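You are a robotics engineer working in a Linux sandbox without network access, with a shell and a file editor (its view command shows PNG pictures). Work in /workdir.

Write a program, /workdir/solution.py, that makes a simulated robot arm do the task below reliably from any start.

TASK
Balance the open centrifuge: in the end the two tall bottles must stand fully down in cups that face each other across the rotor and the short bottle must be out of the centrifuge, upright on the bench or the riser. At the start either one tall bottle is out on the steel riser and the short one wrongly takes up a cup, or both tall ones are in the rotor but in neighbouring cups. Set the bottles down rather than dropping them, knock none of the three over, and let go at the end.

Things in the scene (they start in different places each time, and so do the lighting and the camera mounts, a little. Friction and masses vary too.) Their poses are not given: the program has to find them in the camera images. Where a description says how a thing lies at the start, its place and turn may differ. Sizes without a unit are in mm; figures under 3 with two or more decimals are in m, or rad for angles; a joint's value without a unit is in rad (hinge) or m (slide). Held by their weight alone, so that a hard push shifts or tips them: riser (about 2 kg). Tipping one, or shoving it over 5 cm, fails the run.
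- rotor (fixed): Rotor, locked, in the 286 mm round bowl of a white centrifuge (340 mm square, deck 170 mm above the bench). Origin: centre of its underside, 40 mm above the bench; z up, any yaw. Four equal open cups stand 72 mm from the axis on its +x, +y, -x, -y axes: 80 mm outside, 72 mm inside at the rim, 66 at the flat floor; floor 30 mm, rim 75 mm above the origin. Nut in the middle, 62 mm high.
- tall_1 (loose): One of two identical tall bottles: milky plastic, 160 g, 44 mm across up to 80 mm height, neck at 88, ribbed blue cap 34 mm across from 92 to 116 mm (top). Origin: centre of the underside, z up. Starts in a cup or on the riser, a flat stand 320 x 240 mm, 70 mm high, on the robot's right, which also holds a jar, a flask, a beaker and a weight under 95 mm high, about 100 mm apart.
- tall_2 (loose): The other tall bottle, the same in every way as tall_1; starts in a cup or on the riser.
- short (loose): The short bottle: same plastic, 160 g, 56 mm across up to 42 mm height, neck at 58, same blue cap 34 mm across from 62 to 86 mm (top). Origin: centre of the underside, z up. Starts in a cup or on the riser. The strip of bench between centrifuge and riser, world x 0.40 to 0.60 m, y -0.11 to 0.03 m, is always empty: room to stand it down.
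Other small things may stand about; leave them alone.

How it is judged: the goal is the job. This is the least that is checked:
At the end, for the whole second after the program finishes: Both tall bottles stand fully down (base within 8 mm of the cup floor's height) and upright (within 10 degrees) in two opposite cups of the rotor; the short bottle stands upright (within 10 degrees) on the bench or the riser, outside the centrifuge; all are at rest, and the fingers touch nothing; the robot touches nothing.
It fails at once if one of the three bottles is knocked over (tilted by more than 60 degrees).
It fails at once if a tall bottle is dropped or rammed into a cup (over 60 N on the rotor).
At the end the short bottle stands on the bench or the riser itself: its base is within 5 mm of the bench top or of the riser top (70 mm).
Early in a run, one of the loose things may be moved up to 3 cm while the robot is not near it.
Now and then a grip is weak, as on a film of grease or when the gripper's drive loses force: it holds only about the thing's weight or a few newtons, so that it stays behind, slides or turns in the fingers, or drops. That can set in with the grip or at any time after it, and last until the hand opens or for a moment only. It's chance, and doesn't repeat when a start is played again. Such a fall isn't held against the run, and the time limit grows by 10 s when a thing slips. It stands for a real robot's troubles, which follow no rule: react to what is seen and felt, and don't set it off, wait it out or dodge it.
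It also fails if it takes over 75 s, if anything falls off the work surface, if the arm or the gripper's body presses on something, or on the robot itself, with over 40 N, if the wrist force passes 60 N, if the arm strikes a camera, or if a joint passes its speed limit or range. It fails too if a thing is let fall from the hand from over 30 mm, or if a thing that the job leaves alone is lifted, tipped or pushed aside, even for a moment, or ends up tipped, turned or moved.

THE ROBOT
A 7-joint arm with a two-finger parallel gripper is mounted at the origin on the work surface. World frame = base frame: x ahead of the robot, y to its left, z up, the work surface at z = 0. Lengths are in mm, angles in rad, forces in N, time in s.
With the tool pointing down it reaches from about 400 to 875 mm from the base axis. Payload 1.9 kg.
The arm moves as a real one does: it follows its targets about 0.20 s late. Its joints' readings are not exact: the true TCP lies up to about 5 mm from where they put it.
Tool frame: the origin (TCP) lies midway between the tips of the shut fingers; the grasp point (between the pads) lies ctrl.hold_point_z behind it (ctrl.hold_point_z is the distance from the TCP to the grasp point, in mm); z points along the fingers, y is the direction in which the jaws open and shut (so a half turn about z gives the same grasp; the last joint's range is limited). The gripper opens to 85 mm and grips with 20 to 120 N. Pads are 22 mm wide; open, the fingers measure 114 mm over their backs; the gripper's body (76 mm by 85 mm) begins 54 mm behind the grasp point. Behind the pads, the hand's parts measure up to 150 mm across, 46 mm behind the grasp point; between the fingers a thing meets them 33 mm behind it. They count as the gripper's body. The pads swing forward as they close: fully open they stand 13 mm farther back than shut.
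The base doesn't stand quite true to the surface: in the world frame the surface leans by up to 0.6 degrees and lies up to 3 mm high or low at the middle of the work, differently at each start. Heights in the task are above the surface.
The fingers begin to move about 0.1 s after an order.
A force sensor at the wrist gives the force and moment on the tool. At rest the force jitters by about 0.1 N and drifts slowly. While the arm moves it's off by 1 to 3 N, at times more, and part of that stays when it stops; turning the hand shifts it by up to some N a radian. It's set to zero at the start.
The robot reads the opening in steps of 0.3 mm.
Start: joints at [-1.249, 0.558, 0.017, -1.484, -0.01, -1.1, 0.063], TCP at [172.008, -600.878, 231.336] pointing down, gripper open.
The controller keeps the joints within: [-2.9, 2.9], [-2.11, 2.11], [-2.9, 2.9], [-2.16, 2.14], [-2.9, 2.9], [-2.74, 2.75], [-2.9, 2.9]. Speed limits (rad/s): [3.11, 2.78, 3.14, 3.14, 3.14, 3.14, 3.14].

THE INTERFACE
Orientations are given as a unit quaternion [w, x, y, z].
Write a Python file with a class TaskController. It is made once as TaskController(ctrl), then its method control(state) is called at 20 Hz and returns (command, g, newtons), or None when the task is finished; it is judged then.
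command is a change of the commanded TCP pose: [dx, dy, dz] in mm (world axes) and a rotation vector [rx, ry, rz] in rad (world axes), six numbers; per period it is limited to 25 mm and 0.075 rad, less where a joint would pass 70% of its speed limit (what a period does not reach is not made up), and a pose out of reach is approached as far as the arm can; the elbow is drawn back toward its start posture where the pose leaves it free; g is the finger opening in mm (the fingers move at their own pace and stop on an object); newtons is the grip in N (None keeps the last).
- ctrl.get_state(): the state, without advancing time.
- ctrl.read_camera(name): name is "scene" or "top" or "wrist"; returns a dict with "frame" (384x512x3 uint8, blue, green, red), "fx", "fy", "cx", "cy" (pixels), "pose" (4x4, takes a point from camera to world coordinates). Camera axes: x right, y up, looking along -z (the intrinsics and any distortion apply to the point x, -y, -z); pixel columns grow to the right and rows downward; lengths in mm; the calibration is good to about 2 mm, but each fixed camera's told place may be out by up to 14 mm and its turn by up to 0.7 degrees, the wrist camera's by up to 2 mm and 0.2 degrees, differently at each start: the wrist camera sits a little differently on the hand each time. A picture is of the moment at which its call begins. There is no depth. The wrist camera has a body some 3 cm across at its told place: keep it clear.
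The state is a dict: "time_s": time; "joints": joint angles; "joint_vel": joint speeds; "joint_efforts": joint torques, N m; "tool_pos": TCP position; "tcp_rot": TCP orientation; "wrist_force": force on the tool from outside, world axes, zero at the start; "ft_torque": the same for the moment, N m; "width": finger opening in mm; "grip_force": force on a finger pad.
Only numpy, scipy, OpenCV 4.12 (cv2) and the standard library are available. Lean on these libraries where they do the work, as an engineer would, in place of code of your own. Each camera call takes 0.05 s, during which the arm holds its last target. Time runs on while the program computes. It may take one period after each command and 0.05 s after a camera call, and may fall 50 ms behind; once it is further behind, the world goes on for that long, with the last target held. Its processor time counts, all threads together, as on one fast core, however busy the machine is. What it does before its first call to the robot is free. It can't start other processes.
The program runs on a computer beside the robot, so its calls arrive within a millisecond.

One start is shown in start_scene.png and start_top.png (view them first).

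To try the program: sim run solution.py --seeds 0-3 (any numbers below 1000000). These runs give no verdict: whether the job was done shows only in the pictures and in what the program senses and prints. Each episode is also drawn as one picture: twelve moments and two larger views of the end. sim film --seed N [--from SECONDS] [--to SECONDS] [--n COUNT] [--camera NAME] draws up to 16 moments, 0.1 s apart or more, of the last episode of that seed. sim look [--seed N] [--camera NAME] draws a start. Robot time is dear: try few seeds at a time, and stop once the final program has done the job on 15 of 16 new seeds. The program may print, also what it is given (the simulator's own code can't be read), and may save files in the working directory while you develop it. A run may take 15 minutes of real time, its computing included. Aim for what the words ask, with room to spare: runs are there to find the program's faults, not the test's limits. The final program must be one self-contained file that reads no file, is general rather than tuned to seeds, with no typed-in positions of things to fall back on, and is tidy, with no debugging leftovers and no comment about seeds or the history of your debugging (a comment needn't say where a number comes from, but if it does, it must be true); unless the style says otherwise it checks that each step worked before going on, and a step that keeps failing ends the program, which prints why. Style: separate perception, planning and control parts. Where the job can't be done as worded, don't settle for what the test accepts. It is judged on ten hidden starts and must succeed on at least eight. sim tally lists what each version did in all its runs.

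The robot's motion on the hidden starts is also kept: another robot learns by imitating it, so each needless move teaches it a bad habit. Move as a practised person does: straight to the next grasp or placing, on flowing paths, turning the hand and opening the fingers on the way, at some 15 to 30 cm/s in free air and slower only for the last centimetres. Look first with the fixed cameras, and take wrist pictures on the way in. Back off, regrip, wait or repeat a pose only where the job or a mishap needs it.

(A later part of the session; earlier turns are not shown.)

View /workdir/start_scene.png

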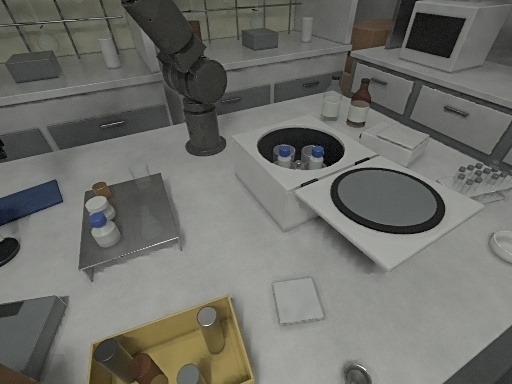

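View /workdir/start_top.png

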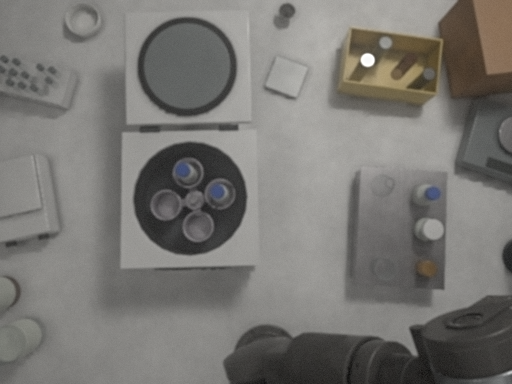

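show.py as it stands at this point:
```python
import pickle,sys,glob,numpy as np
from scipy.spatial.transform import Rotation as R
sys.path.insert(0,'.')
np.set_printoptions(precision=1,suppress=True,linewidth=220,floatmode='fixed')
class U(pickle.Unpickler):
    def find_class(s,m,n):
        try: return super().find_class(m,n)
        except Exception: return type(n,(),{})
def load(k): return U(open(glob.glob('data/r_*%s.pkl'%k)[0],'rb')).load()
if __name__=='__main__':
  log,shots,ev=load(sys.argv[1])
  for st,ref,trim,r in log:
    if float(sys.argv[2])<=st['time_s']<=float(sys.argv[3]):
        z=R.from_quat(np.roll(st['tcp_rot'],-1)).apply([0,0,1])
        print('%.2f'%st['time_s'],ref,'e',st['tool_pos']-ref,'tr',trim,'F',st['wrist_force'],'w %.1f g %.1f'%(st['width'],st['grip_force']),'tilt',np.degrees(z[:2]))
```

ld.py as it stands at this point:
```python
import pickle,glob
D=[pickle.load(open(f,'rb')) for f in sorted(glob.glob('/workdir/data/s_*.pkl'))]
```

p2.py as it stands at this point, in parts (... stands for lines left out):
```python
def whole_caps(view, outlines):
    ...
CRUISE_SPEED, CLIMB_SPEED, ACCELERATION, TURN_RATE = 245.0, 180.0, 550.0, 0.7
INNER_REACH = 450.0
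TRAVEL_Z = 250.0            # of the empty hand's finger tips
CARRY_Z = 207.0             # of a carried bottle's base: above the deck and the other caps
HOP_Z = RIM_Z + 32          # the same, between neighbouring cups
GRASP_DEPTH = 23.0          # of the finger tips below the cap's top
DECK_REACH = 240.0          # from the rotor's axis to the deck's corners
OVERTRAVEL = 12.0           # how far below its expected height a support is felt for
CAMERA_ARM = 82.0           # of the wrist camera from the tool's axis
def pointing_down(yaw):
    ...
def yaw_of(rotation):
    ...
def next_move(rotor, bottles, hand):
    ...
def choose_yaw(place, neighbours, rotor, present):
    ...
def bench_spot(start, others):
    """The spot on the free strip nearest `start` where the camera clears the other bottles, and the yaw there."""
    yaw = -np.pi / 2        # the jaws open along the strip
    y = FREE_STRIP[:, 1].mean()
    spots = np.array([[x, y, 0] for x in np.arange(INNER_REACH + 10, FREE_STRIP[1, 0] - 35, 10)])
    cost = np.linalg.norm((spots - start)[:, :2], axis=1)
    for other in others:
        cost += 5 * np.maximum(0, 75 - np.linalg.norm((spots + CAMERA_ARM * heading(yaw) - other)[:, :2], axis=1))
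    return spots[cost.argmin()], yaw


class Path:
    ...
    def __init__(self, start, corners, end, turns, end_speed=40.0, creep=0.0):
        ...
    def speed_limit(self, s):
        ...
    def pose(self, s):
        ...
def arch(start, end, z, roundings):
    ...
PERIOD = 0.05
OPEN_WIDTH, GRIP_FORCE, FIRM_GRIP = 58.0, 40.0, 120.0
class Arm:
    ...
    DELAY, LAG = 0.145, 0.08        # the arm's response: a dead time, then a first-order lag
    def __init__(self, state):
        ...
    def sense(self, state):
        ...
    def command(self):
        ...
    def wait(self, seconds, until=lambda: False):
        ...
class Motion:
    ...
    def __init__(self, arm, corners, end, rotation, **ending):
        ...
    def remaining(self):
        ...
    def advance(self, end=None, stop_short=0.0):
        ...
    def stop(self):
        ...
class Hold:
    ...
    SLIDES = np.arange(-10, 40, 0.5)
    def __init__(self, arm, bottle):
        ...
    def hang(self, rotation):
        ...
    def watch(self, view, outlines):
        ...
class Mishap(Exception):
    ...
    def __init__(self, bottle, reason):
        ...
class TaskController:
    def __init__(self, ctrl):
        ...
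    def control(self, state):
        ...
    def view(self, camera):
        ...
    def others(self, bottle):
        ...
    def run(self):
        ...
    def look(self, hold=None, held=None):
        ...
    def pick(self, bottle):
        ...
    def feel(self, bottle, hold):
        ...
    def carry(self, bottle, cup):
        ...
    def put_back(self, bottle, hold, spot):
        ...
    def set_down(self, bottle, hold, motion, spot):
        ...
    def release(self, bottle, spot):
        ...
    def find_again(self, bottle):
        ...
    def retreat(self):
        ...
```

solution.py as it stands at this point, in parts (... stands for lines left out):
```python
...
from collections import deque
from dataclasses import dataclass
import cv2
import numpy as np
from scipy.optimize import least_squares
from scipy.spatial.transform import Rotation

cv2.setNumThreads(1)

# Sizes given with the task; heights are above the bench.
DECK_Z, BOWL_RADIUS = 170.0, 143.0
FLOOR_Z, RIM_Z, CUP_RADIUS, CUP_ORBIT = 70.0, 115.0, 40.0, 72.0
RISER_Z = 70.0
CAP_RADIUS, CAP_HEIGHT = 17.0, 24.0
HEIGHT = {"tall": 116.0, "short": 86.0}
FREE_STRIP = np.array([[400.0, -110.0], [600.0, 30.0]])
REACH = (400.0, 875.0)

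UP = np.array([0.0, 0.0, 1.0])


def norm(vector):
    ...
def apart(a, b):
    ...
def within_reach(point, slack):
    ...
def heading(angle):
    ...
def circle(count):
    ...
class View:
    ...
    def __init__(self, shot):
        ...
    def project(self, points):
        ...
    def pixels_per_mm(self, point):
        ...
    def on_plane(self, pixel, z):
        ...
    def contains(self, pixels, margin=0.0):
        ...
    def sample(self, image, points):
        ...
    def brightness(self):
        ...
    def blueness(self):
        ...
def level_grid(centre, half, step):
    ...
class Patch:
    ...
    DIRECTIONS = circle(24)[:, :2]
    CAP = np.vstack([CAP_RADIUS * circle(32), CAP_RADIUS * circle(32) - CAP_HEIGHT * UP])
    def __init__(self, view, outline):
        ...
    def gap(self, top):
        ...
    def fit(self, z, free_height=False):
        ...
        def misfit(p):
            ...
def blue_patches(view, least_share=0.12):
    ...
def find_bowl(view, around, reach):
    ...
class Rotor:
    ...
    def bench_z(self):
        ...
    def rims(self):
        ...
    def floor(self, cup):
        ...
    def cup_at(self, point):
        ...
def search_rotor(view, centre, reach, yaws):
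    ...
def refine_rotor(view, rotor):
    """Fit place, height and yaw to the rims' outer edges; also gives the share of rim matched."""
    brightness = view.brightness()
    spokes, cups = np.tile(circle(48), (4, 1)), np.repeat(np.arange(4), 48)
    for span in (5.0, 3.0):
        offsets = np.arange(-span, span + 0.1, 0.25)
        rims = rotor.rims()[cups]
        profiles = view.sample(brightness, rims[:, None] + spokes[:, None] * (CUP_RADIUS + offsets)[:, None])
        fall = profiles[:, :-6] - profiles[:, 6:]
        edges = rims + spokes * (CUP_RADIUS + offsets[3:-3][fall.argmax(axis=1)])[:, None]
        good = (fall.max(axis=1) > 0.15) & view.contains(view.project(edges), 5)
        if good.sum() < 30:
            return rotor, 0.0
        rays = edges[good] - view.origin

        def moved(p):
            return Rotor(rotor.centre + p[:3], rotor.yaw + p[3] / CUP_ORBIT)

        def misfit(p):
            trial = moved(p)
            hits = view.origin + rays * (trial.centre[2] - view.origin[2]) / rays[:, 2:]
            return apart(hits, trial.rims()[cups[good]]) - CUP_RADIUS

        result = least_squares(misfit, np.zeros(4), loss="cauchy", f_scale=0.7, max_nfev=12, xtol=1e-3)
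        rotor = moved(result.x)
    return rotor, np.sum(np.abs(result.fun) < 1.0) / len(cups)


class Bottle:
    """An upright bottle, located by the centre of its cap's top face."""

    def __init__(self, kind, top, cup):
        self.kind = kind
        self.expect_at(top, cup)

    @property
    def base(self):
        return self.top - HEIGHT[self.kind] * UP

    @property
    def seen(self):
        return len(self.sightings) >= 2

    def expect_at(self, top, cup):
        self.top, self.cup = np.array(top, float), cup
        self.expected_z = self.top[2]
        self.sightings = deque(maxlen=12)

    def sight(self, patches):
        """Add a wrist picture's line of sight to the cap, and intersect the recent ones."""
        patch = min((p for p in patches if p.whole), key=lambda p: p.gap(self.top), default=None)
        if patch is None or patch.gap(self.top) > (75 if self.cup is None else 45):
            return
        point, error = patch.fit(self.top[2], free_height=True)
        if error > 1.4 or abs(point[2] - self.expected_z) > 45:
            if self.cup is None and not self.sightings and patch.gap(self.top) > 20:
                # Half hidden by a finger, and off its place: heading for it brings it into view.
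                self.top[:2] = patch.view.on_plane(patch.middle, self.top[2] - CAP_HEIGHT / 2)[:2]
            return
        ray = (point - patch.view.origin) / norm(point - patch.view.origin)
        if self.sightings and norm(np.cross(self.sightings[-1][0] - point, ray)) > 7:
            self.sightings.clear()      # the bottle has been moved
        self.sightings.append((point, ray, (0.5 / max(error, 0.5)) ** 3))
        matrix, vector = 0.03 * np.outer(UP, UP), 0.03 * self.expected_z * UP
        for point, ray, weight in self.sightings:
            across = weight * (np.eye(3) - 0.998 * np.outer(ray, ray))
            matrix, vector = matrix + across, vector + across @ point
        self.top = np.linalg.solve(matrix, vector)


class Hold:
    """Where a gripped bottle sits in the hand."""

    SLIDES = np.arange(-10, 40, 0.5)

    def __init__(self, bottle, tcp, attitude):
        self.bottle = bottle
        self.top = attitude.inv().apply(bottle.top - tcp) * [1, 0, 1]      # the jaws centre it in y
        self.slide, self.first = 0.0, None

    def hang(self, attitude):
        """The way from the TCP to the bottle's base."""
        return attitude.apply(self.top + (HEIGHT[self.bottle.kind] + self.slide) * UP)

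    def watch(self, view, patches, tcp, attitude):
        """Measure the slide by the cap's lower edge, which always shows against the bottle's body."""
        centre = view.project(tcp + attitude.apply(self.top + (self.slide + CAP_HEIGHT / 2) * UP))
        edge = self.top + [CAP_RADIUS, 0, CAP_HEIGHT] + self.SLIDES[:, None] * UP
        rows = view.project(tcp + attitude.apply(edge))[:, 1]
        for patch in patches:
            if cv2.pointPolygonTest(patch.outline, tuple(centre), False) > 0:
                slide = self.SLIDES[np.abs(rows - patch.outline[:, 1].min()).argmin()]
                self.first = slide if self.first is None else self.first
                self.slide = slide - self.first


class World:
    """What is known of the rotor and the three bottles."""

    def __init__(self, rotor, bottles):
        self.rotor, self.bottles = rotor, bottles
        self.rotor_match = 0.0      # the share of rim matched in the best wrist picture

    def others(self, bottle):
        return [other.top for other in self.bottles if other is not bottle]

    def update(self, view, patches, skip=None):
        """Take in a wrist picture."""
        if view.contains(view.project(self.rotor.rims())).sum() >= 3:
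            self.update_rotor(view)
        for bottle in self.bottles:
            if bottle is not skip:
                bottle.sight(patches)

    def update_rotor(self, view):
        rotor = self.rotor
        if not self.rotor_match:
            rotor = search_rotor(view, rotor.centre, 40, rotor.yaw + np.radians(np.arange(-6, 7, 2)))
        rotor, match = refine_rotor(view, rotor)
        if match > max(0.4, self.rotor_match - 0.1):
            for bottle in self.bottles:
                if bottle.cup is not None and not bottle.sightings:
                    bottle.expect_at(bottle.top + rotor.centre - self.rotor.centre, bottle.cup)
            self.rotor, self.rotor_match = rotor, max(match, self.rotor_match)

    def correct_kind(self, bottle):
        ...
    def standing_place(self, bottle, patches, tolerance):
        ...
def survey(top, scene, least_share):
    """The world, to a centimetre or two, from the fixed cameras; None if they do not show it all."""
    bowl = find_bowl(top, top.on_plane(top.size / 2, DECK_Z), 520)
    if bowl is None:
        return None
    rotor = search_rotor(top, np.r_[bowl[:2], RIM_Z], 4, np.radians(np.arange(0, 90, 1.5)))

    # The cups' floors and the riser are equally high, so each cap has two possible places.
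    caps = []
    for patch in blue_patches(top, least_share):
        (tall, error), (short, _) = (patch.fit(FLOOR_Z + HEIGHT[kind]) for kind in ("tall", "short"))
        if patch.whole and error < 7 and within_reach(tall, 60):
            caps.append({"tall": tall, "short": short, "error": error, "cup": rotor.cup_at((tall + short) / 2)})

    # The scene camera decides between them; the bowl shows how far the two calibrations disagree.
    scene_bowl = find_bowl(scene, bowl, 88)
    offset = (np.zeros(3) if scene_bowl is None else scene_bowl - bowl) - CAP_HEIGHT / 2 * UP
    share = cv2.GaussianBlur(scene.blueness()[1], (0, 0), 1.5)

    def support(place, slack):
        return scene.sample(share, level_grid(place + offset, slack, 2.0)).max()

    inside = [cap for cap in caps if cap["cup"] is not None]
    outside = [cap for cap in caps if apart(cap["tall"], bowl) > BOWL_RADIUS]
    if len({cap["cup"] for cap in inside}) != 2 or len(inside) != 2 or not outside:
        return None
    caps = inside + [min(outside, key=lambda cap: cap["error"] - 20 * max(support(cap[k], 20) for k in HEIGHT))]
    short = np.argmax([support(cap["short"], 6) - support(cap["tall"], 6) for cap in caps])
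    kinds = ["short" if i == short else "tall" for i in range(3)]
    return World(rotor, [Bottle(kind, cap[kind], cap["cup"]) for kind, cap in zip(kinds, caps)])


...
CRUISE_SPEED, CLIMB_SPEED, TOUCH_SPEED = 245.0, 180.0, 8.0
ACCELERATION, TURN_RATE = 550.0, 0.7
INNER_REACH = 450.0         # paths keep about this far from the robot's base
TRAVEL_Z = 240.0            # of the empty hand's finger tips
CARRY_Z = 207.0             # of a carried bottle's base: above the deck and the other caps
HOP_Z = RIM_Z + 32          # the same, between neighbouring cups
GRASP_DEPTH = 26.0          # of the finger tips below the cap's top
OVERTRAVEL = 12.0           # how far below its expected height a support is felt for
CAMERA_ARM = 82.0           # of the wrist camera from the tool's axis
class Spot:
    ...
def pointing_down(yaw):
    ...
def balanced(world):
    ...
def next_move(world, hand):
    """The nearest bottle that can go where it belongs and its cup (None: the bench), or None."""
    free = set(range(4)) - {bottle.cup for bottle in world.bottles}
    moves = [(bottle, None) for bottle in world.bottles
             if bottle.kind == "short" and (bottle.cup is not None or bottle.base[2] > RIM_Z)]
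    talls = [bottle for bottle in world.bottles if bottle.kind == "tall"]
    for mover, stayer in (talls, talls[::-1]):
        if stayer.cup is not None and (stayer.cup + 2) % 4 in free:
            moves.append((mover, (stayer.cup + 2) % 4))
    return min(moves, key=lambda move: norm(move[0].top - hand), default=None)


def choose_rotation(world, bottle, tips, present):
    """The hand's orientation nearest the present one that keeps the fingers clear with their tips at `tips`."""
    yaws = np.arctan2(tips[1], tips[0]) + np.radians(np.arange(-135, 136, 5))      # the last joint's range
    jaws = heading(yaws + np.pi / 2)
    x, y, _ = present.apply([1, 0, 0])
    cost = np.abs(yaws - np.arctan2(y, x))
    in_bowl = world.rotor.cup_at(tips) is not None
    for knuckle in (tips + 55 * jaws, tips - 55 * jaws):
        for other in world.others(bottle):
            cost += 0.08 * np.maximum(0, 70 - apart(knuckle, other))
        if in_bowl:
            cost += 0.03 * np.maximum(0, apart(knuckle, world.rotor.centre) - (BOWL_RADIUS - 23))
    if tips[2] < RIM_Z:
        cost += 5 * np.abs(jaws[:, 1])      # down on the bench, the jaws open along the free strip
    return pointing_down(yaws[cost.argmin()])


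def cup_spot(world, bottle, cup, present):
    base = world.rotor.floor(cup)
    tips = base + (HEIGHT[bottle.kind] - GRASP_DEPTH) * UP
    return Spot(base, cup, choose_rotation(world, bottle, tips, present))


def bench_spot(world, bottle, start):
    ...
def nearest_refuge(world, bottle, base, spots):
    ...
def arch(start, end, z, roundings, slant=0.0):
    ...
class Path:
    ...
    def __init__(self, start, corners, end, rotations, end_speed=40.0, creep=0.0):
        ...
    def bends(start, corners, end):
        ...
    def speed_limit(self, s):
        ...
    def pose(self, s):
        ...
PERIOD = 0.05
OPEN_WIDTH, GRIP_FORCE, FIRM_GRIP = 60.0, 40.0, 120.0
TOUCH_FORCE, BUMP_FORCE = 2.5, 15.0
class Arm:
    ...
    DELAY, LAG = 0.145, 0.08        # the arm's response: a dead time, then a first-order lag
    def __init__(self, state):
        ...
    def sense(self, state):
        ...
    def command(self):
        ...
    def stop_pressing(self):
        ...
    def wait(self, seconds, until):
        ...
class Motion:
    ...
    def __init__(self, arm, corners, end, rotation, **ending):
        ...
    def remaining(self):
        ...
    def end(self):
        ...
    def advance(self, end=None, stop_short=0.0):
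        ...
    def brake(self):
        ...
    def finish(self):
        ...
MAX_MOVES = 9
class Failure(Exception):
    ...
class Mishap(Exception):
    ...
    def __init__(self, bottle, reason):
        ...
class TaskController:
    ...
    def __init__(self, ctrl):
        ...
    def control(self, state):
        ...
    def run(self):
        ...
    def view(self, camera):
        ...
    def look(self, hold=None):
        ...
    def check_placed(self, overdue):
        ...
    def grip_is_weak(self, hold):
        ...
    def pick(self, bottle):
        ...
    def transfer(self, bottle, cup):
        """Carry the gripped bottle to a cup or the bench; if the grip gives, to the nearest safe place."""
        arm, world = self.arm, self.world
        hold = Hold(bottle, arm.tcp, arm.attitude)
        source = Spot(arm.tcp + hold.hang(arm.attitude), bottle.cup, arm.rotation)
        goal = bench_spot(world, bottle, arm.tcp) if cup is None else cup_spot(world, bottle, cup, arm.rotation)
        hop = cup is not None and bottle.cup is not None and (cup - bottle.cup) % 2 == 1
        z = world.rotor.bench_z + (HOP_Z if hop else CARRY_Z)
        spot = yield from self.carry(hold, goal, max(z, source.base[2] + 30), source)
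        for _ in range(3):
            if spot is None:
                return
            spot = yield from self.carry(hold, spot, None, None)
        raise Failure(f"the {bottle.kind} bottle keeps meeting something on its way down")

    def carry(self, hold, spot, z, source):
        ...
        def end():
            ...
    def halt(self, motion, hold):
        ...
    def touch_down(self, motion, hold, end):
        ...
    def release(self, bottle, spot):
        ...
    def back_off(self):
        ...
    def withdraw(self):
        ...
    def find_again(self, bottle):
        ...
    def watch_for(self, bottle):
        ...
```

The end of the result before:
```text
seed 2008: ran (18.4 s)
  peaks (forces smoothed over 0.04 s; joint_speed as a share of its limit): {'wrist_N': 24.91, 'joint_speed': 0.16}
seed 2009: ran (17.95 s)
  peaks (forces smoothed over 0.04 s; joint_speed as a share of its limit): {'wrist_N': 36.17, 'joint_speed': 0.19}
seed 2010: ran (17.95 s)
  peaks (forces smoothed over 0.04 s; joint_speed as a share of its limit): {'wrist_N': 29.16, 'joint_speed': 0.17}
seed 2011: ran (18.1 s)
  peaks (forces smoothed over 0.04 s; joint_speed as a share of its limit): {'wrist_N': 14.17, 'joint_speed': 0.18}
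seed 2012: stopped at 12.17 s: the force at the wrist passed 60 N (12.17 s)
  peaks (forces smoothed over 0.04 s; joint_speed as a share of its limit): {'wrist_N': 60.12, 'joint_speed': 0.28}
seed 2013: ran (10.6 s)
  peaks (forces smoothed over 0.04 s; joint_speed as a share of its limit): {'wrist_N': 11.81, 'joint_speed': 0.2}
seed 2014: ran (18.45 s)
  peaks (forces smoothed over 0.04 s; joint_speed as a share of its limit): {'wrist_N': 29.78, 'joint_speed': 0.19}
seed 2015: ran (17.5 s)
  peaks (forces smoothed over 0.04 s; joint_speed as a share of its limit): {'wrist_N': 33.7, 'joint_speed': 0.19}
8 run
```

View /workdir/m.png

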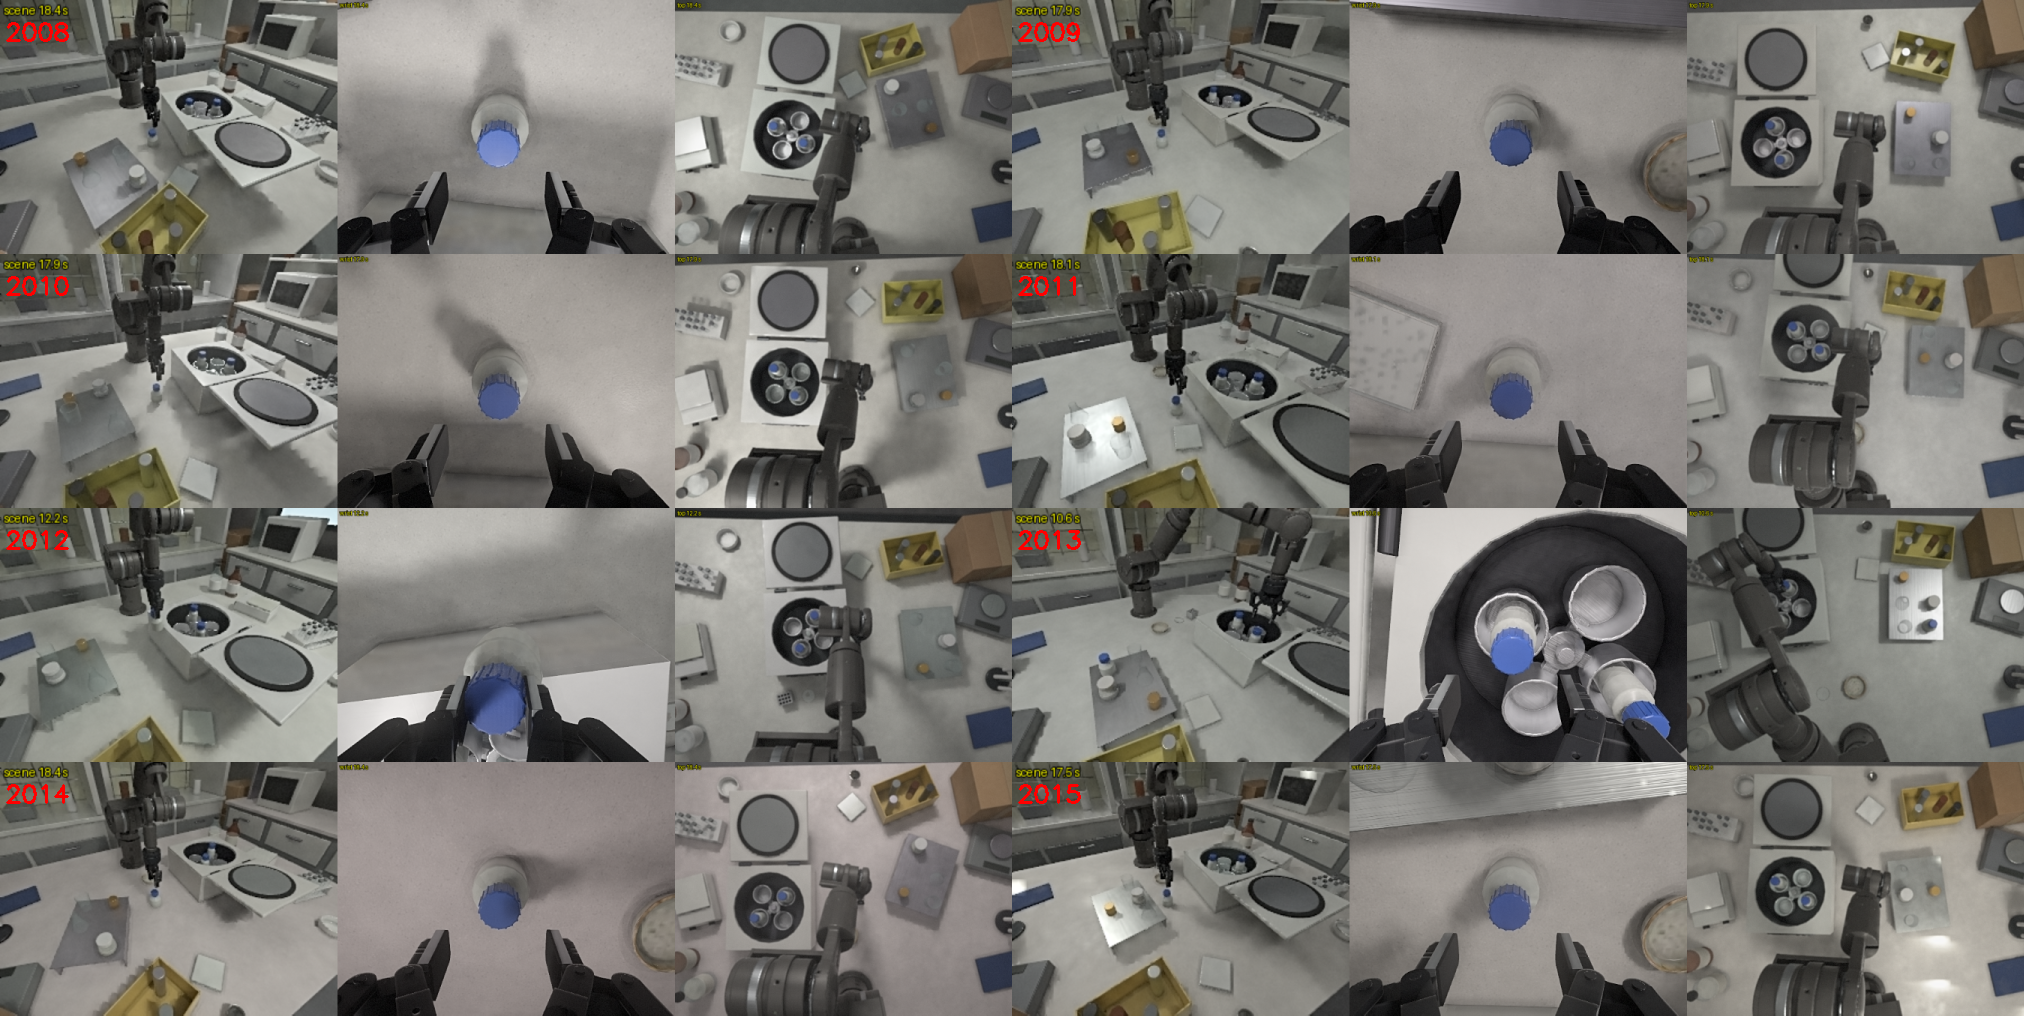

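```bash
cd /workdir; sim film --seed 2012 --from 11.2 --to 12.2 --n 8 --camera wrist; cat > fE.py <<'E'

def OUT(s,r):
    t=s.t
    if t.n==2 and t.st['tool_pos'][1]<60:
        LOG('rotor',t.world.rotor,t.spot.base,t.st['tool_pos']);t.run=None
        t.steps=iter(())
    return r
E
cat solution.py fE.py wrap.py > devE.py; sim run devE.py --seeds 2012; sim look --seed 2012 --camera top
```

```text
picture: /workdir/pics/part_0_2012.png
seed 2012: ran (13.01 s, 0.06 s of it while the program computed)
  peaks (forces smoothed over 0.04 s; joint_speed as a share of its limit): {'wrist_N': 16.55, 'joint_speed': 0.28}
  printed:
    0.00 pick tall [ 427.4 -339.3  186. ] None
    3.05  gripped True [-0.5 -1.6  1.3] top [ 428.8 -325.1  186.6] n 5 wt 0.83 q7 0.7
    6.65  rim [ 4.4  3.2 48.9] match 0.74
    7.65  touch [ 0.4 -2.2  1.5] [-1.3  0.2  9.1] slide 0.0
    7.85 pick short [472.   91.  162.1] 2
    10.15  gripped True [0.5 0.2 0.8] top [468.7  91.2 155.6] n 12 wt 0.90 q7 2.1
    11.55 rotor Rotor(centre=array([496.9, 160.7, 111.4]), yaw=np.float64(1.1757911485649917)) [470.  -40.   -1.8] [466.9  45.9 262.3]
    11.65 end [('short', 2, array([-0.4, -3. ,  3.2])), ('tall', 1, array([-2. ,  2.3,  0.9])), ('tall', 3, array([ 0.1, -0.5,  1.2]))]
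    cpu max 0.025 q4min -1.98 file 608424663
seed 2012 drawn, picture: /workdir/pics/film_63_2012.png
1 run
picture: /workdir/pics/look_87.png
```

View /workdir/pics/part_0_2012.png

```bash
cd /workdir; cat > t7.py <<'E'
from show import *
from ld import D
import cv2
from solution import *
log,sh,_=load('608424663')
V=[View(dict(c,frame=cv2.imdecode(c['frame'],1))) for t,n,c in sh]
def rect(v,z):
    g=level_grid(np.array([500,60.,z]),300,1.0);im=v.sample(v.frame,g)
    f=lambda x,y:(int(x-200),int(y+240))
    cv2.rectangle(im,f(400,-110),f(600,30),(0,0,255));cv2.circle(im,f(470,-40),28,(0,255,0));return im
cv2.imwrite('m.png',np.hstack([rect(V[0],170),rect(V[-1],167),rect(V[-1],-2)]))
ys=[]
for f in sorted(glob.glob('looks/top*')):
    v=View(dict(D[0]['top'],frame=cv2.imread(f)));ys.append(find_bowl(v,v.on_plane(v.size/2,170),520)[1])
print(np.sort(ys))
E
python3 t7.py
```

View /workdir/m.png

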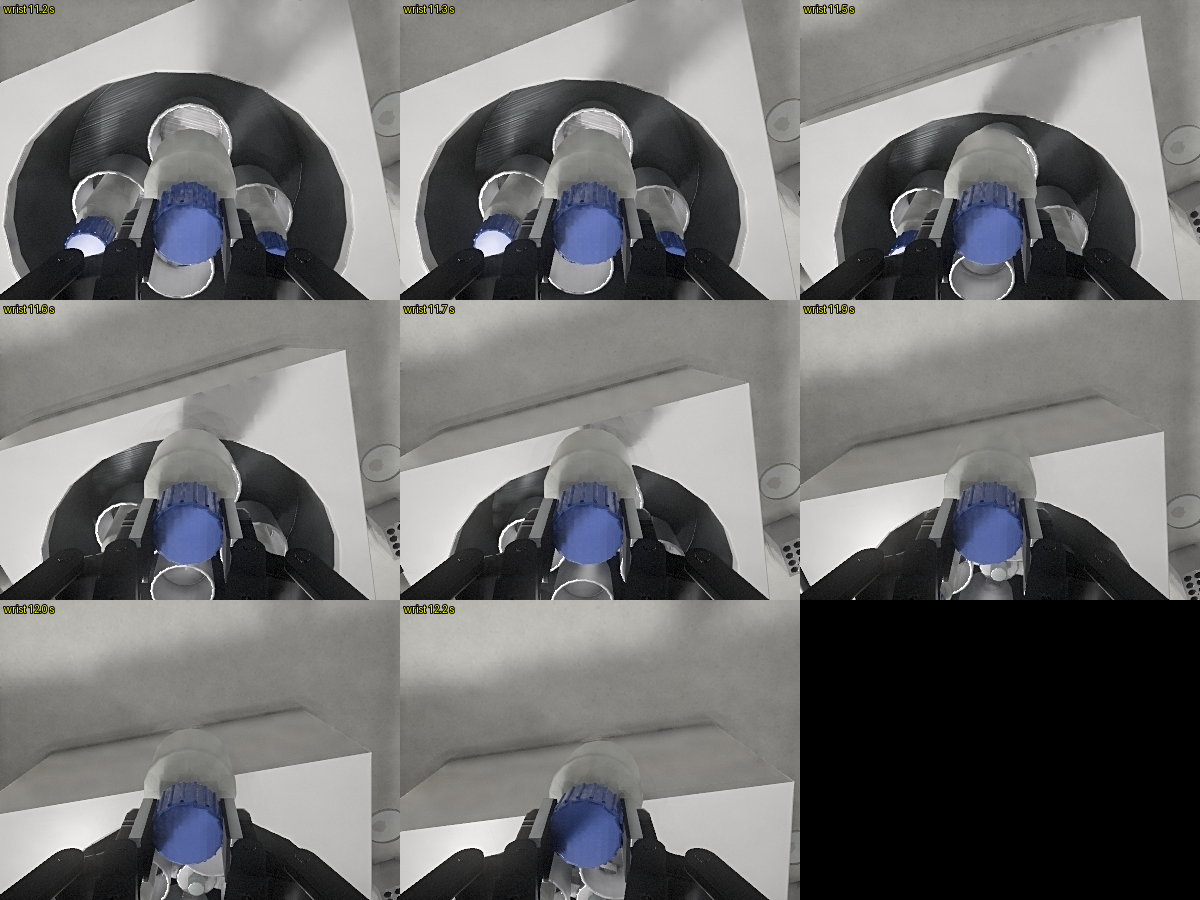

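```text
[163.8 172.3 174.0 177.7 183.6 185.1 187.5 191.1 192.1 192.9 195.1 196.1 196.5 202.0 205.1 212.1 212.3 216.4 221.7 225.7 228.0 231.3 237.6 239.5 239.7 241.2 244.5 245.6 245.9 247.8 249.6 250.6 253.4 254.7 257.0 261.0
 261.0 266.6 270.5 273.1 274.3 276.6 285.9 287.8 288.7 289.6 295.9 296.8 301.3 303.0 307.9 309.1 314.9 315.3 316.2 316.5 322.1 322.7 325.6 328.6 328.6 334.6 335.0 335.1 336.6 347.8 348.9 349.6 352.4 354.9 355.5 355.5
 355.9 356.0 356.4 356.4 362.8 363.9 373.1 380.0]
```

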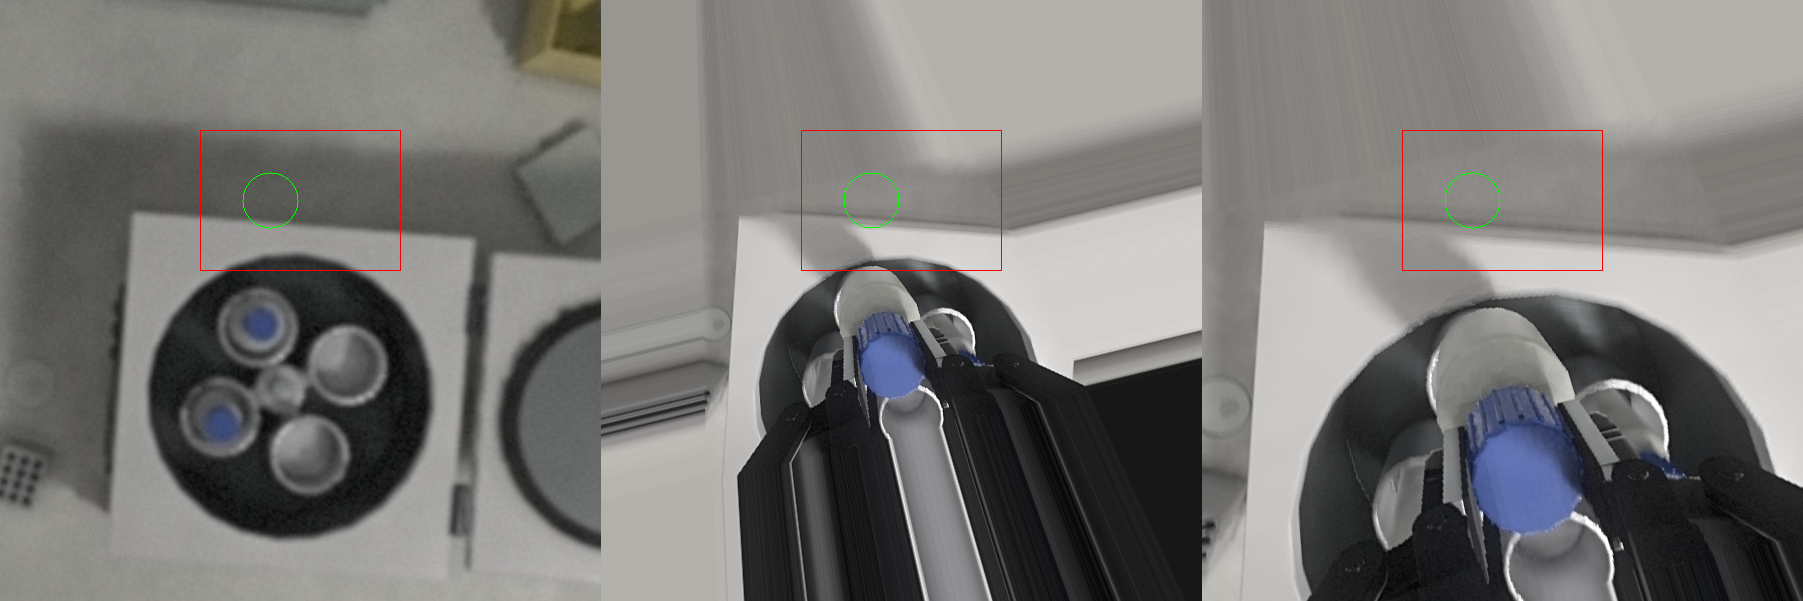

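```bash
cd /workdir; cat > rect.py <<'E'
from solution import *

@dataclass
class Box:
    """A level rectangle: the top of the centrifuge or of the riser."""
    centre: np.ndarray
    yaw: float
    size: np.ndarray

    def clearance(self, points):
        """Horizontal distance of points from the rectangle."""
        local = Rotation.from_euler("z", -self.yaw).apply(points - self.centre)[..., :2]
        return np.linalg.norm(np.maximum(np.abs(local) - self.size / 2, 0), axis=-1)


def find_box(view, around, size, reach):
    """The rectangle of a given size, centred within `reach` of `around`, that best lies on edges."""
    step = 4.0
    half, slack = np.round(size / 2 / step).astype(int), np.round(np.asarray(reach) / step).astype(int)
    grid = level_grid(np.zeros(3), (max(half + slack) + 2) * step, step)
    middle = len(grid) // 2
    brightness = cv2.GaussianBlur(view.brightness(), (0, 0), 0.8)

    def window(image, dx, dy):
        x, y = middle + dx, middle + dy
        return image[y - slack[1]:y + slack[1] + 1, x - slack[0]:x + slack[0] + 1]

    found = []
    for yaw in np.radians(np.arange(-36, 37, 1.5)):
        points = around + grid @ Rotation.from_euler("z", yaw).as_matrix().T
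        plane = view.sample(brightness, points)
        gx, gy = (cv2.Sobel(plane, cv2.CV_32F, *order, scale=1 / 8) for order in ((1, 0), (0, 1)))
        softness = np.hypot(gx, gy) + np.float32(0.02)
        ends = cv2.blur(np.maximum(np.abs(gx) - np.abs(gy), 0) / softness, (1, 2 * half[1] + 1))
        sides = cv2.blur(np.maximum(np.abs(gy) - np.abs(gx), 0) / softness, (2 * half[0] + 1, 1))
        score = sum(window(ends, sign * half[0], 0) + window(sides, 0, sign * half[1]) for sign in (-1, 1))
        _, best, _, (column, row) = cv2.minMaxLoc(score)
        found.append((best, Box(window(points, 0, 0)[row, column], yaw, size)))
    global SC; SC=max(f[0] for f in found)
    return max(found, key=lambda entry: entry[0])[1]
E
cat > t8.py <<'E'
from ld import *
import rect,time
from rect import *
ims=[];R=[]
shots=[d['top'] for d in D]+[dict(D[0]['top'],frame=cv2.imread(f)) for f in sorted(glob.glob('looks/top*'))]
for sh in shots:
    v=View(sh);w=survey(v,View(D[0]['scene']),.12);t=time.process_time()
    deck=find_box(v,np.r_[w.rotor.centre[:2],170],np.array([340.,340]),(4,4))
    ris=find_box(v,np.r_[w.bottles[2].top[:2],70],np.array([320.,240]),(152,112));t=time.process_time()-t
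    f=v.frame.copy()
    for b in(deck,ris):
        c=b.centre+Rotation.from_euler('z',b.yaw).apply(np.array([[1,1,0],[1,-1,0],[-1,-1,0],[-1,1,0]])*np.r_[b.size/2,0])
        cv2.polylines(f,[v.project(c).round().astype(np.int32)],True,(0,0,255))
    ims.append(cv2.resize(f[30:320,30:490],None,fx=.55,fy=.55,interpolation=cv2.INTER_AREA))
    p=np.array([[500,y,0] for y in range(-250,200)],float)
    R.append((np.degrees(deck.yaw),np.degrees(ris.yaw),p[deck.clearance(p)>0][:,1].max(),p[ris.clearance(p)==0][:,1].max(initial=-250),rect.SC))
R=np.array(R);np.set_printoptions(precision=1,suppress=True,linewidth=200);print(t)
for k in range(5):print(np.sort(R[:,k])[[0,1,2,3,5,10,48,-10,-5,-3,-2,-1]])
print(np.sort(R[:,2]-R[:,3])[:12])
cv2.imwrite('m.png',np.vstack([np.hstack(ims[i:i+8]) for i in range(0,96,8)]))
E
OMP_NUM_THREADS=1 python3 t8.py
```

View /workdir/m.png

```text
0.07368751699999976
[-7.5 -7.5 -7.5 -7.5 -6.  -6.   0.   6.   6.   6.   6.   7.5]
[-19.5 -16.5 -16.5 -16.5 -15.   -7.5   0.    9.   18.   18.   18.   28.5]
[ -7.   3.   3.  10.  13.  25. 108. 187. 199. 199. 199. 199.]
[-250. -250. -250. -250. -250. -249. -173.  -93.  -67.  -65.  -53.  -47.]
[1.3 1.3 1.4 1.5 1.6 1.7 2.1 2.7 2.9 2.9 3.  3.1]
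[ 85.  96. 138. 168. 178. 186. 194. 201. 208. 213. 223. 227.]
```

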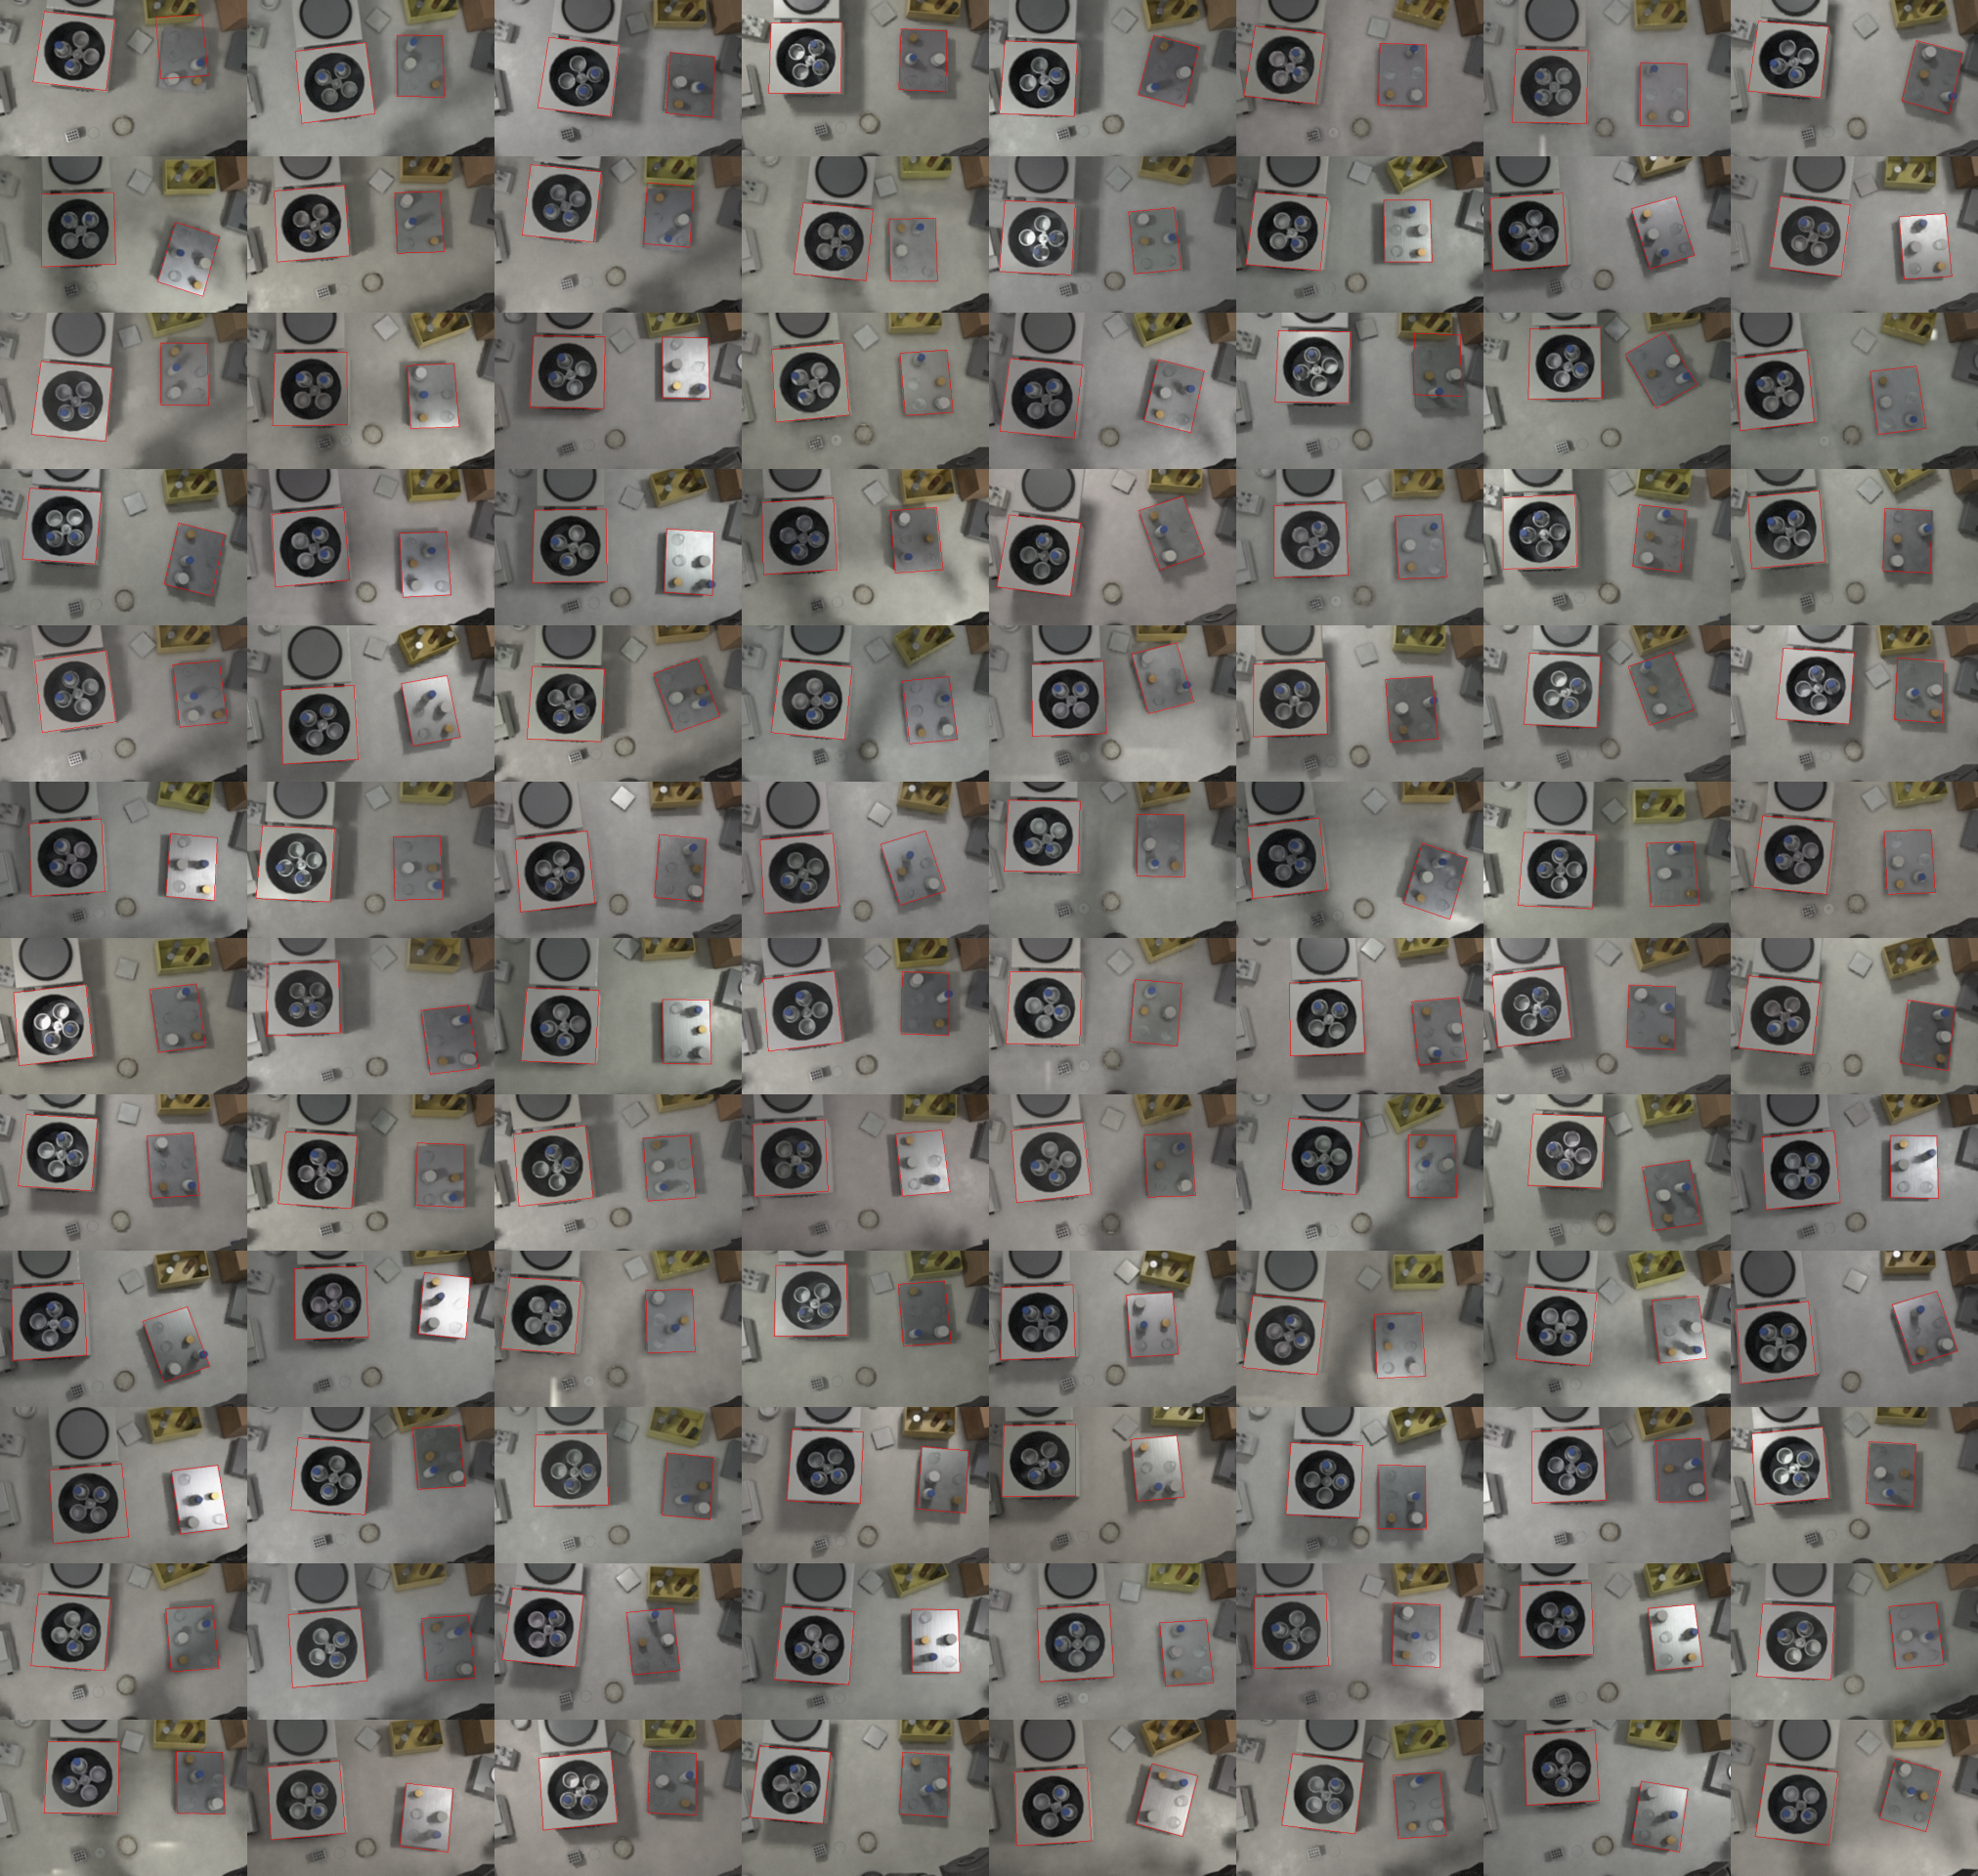

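```bash
cd /workdir; python3 - <<'E'
s=open('solution.py').read()
def rep(a,b):
    global s
    assert s.count(a)==1,a
    s=s.replace(a,b)
r=open('rect.py').read()
r=r[r.index('@dataclass'):].replace("    global SC; SC=max(f[0] for f in found)\n","").replace("(-36, 37, 1.5)","(-36, 37, 2)")
rep("@dataclass\nclass Rotor:",r+"\n\n@dataclass\nclass Rotor:")
rep("RISER_Z = 70.0\n","RISER_Z = 70.0\nDECK_SIZE, RISER_SIZE = np.array([340.0, 340.0]), np.array([320.0, 240.0])\n")
rep("FREE_STRIP = np","STRIP = np")
rep('''    """What is known of the rotor and the three bottles."""

    def __init__(self, rotor, bottles):
        self.rotor, self.bottles = rotor, bottles
''','''    """What is known of the centrifuge, the riser and the three bottles."""

    def __init__(self, rotor, deck, riser, bottles):
        self.rotor, self.deck, self.riser, self.bottles = rotor, deck, riser, bottles
        self.vacated = None         # where a bottle has been taken from the riser
''')
rep("""            for bottle in self.bottles:
                if bottle.cup is not None and not bottle.sightings:
                    bottle.expect_at(bottle.top + rotor.centre - self.rotor.centre, bottle.cup)
""","""            # What only the top camera has placed shares its error with the rotor.
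            shift = rotor.centre - self.rotor.centre
            for box in (self.deck, self.riser):
                box.centre = box.centre + shift
            for bottle in self.bottles:
                if bottle.cup is not None and not bottle.sightings:
                    bottle.expect_at(bottle.top + shift, bottle.cup)
""")
rep("""    return World(rotor, [Bottle(kind, cap[kind], cap["cup"]) for kind, cap in zip(kinds, caps)])
""","""    bottles = [Bottle(kind, cap[kind], cap["cup"]) for kind, cap in zip(kinds, caps)]
    deck = find_box(top, bowl, DECK_SIZE, (4, 4))
    riser = find_box(top, bottles[-1].base, RISER_SIZE, RISER_SIZE / 2 - 8)
    return World(rotor, deck, riser, bottles)
""")
a=s.index("def cup_spot(");b=s.index("def arch(")
s=s[:a]+'''def spot_at(world, bottle, base, cup, present):
    tips = base + (HEIGHT[bottle.kind] - GRASP_DEPTH) * UP
    return Spot(base, cup, choose_rotation(world, bottle, tips, present))


def bench_spot(world, bottle, start, least_room):
    """A roomy spot near `start` on the strip of bench, or None if none has `least_room` to spare.

    The centrifuge and the riser may each reach well into the strip.
    """
    yaw = -np.pi / 2                # the jaws open along the strip
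    z = world.rotor.bench_z / 2     # the bench leans, so its height at the rotor counts only in part
    bases = np.array([[x, y, z] for x in np.arange(INNER_REACH, STRIP[1, 0] - 55, 10)
                      for y in np.arange(STRIP[0, 1], STRIP[1, 1] + 1, 5)])
    finger = 48 * heading(yaw + np.pi / 2)
    room = np.min([world.deck.clearance(bases) - 45,                # for the gripper's body
                   world.riser.clearance(bases) - 30,               # for the bottle
                   *(world.riser.clearance(bases + side * finger) - 14 for side in (-1, 1)),
                   *(apart(bases, other) - 75 for other in world.others(bottle)),
                   *(apart(bases + CAMERA_ARM * heading(yaw), other) - 35 for other in world.others(bottle))], axis=0)
    best = np.argmin(apart(bases, start) + 2 * np.abs(bases[:, 1] - STRIP[:, 1].mean()) - 20 * np.minimum(room, 35))
    return Spot(bases[best], None, pointing_down(yaw)) if room[best] >= least_room else None


def goal_spot(world, bottle, cup, hand, present):
    """Where a bottle goes: into a cup, onto the bench, or onto the riser if the bench is too narrow."""
    if cup is not None:
        return spot_at(world, bottle, world.rotor.floor(cup), cup, present)
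    if world.vacated is None:
        return bench_spot(world, bottle, hand, 5)
    return bench_spot(world, bottle, hand, 18) or spot_at(world, bottle, world.vacated, None, present)


def nearest_refuge(world, bottle, base, spots):
    """Of `spots` and the bench, where a slipping bottle with its base at `base` is soonest stood."""
    bench = bench_spot(world, bottle, base, 30)
    if bench and base[2] > DECK_Z:
        spots = spots + [bench]
    return min(spots, key=lambda spot: apart(spot.base, base) + 0.5 * abs(base[2] - spot.base[2]))


'''+s[b:]
rep("open along the free strip","open along the strip")
rep("and its cup (None: the bench), or None.","and its cup (None: outside), or None.")
rep("to a cup or the bench; if the grip gives","to a cup or outside; if the grip gives")
rep("""        goal = bench_spot(world, bottle, arm.tcp) if cup is None else cup_spot(world, bottle, cup, arm.rotation)
""","""        goal = goal_spot(world, bottle, cup, arm.tcp, arm.rotation)
        if goal is None:
            yield from self.release(bottle, source)
            raise Failure("there is no room to stand the short bottle down")
        if cup is not None and bottle.cup is None and abs(source.base[2] - RISER_Z) < 20:
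            world.vacated = source.base
""")
open('solution.py','w').write(s)
E
awk 'length>120' solution.py
cat > t9.py <<'E'
from ld import *
from solution import *
import time
shots=[d['top'] for d in D]+[dict(D[0]['top'],frame=cv2.imread(f)) for f in sorted(glob.glob('looks/top*'))]
o=[]
for i,sh in enumerate(shots):
    t=time.process_time();w=survey(View(sh),View(D[0]['scene']),.12);t=time.process_time()-t
    w.bottles[2].top=w.rotor.floor(0)
    t1=time.process_time();sp=bench_spot(w,w.bottles[0],w.bottles[0].top,-50);t1=time.process_time()-t1
    o.append((i if i<16 else i+84,*sp.base[:2],w.deck.clearance(sp.base),w.riser.clearance(sp.base),bench_spot(w,w.bottles[0],w.bottles[0].top,18) is None))
o=np.array(o);np.set_printoptions(precision=0,suppress=True);print(t,t1);print(o[np.argsort(o[:,3]+o[:,4])][:10]);print(o[np.argsort(o[:,4])][:6]);print(o[:,1:3].min(0),o[:,1:3].max(0))
E
OMP_NUM_THREADS=1 python3 t9.py
```

```text
0.08619881599999957 0.0005466300000005475
[[161. 470. -45.  51.  35.   1.]
 [ 11. 460. -50.  57.  42.   1.]
 [  1. 540. -40.  81.  64.   0.]
 [174. 540. -55.  80.  92.   0.]
 [177. 480. -70.  80. 101.   0.]
 [120. 540. -40.  83. 104.   0.]
 [163. 540.  10. 125.  65.   0.]
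 [106. 540. -45.  80. 111.   0.]
 [122. 540. -40.  87. 107.   0.]
 [146. 540. -50.  80. 119.   0.]]
[[161. 470. -45.  51.  35.   1.]
 [ 11. 460. -50.  57.  42.   1.]
 [  1. 540. -40.  81.  64.   0.]
 [ 12. 490.   0. 211.  65.   0.]
 [163. 540.  10. 125.  65.   0.]
 [127. 450. -40. 185.  65.   0.]]
[450. -85.] [540.  25.]
```

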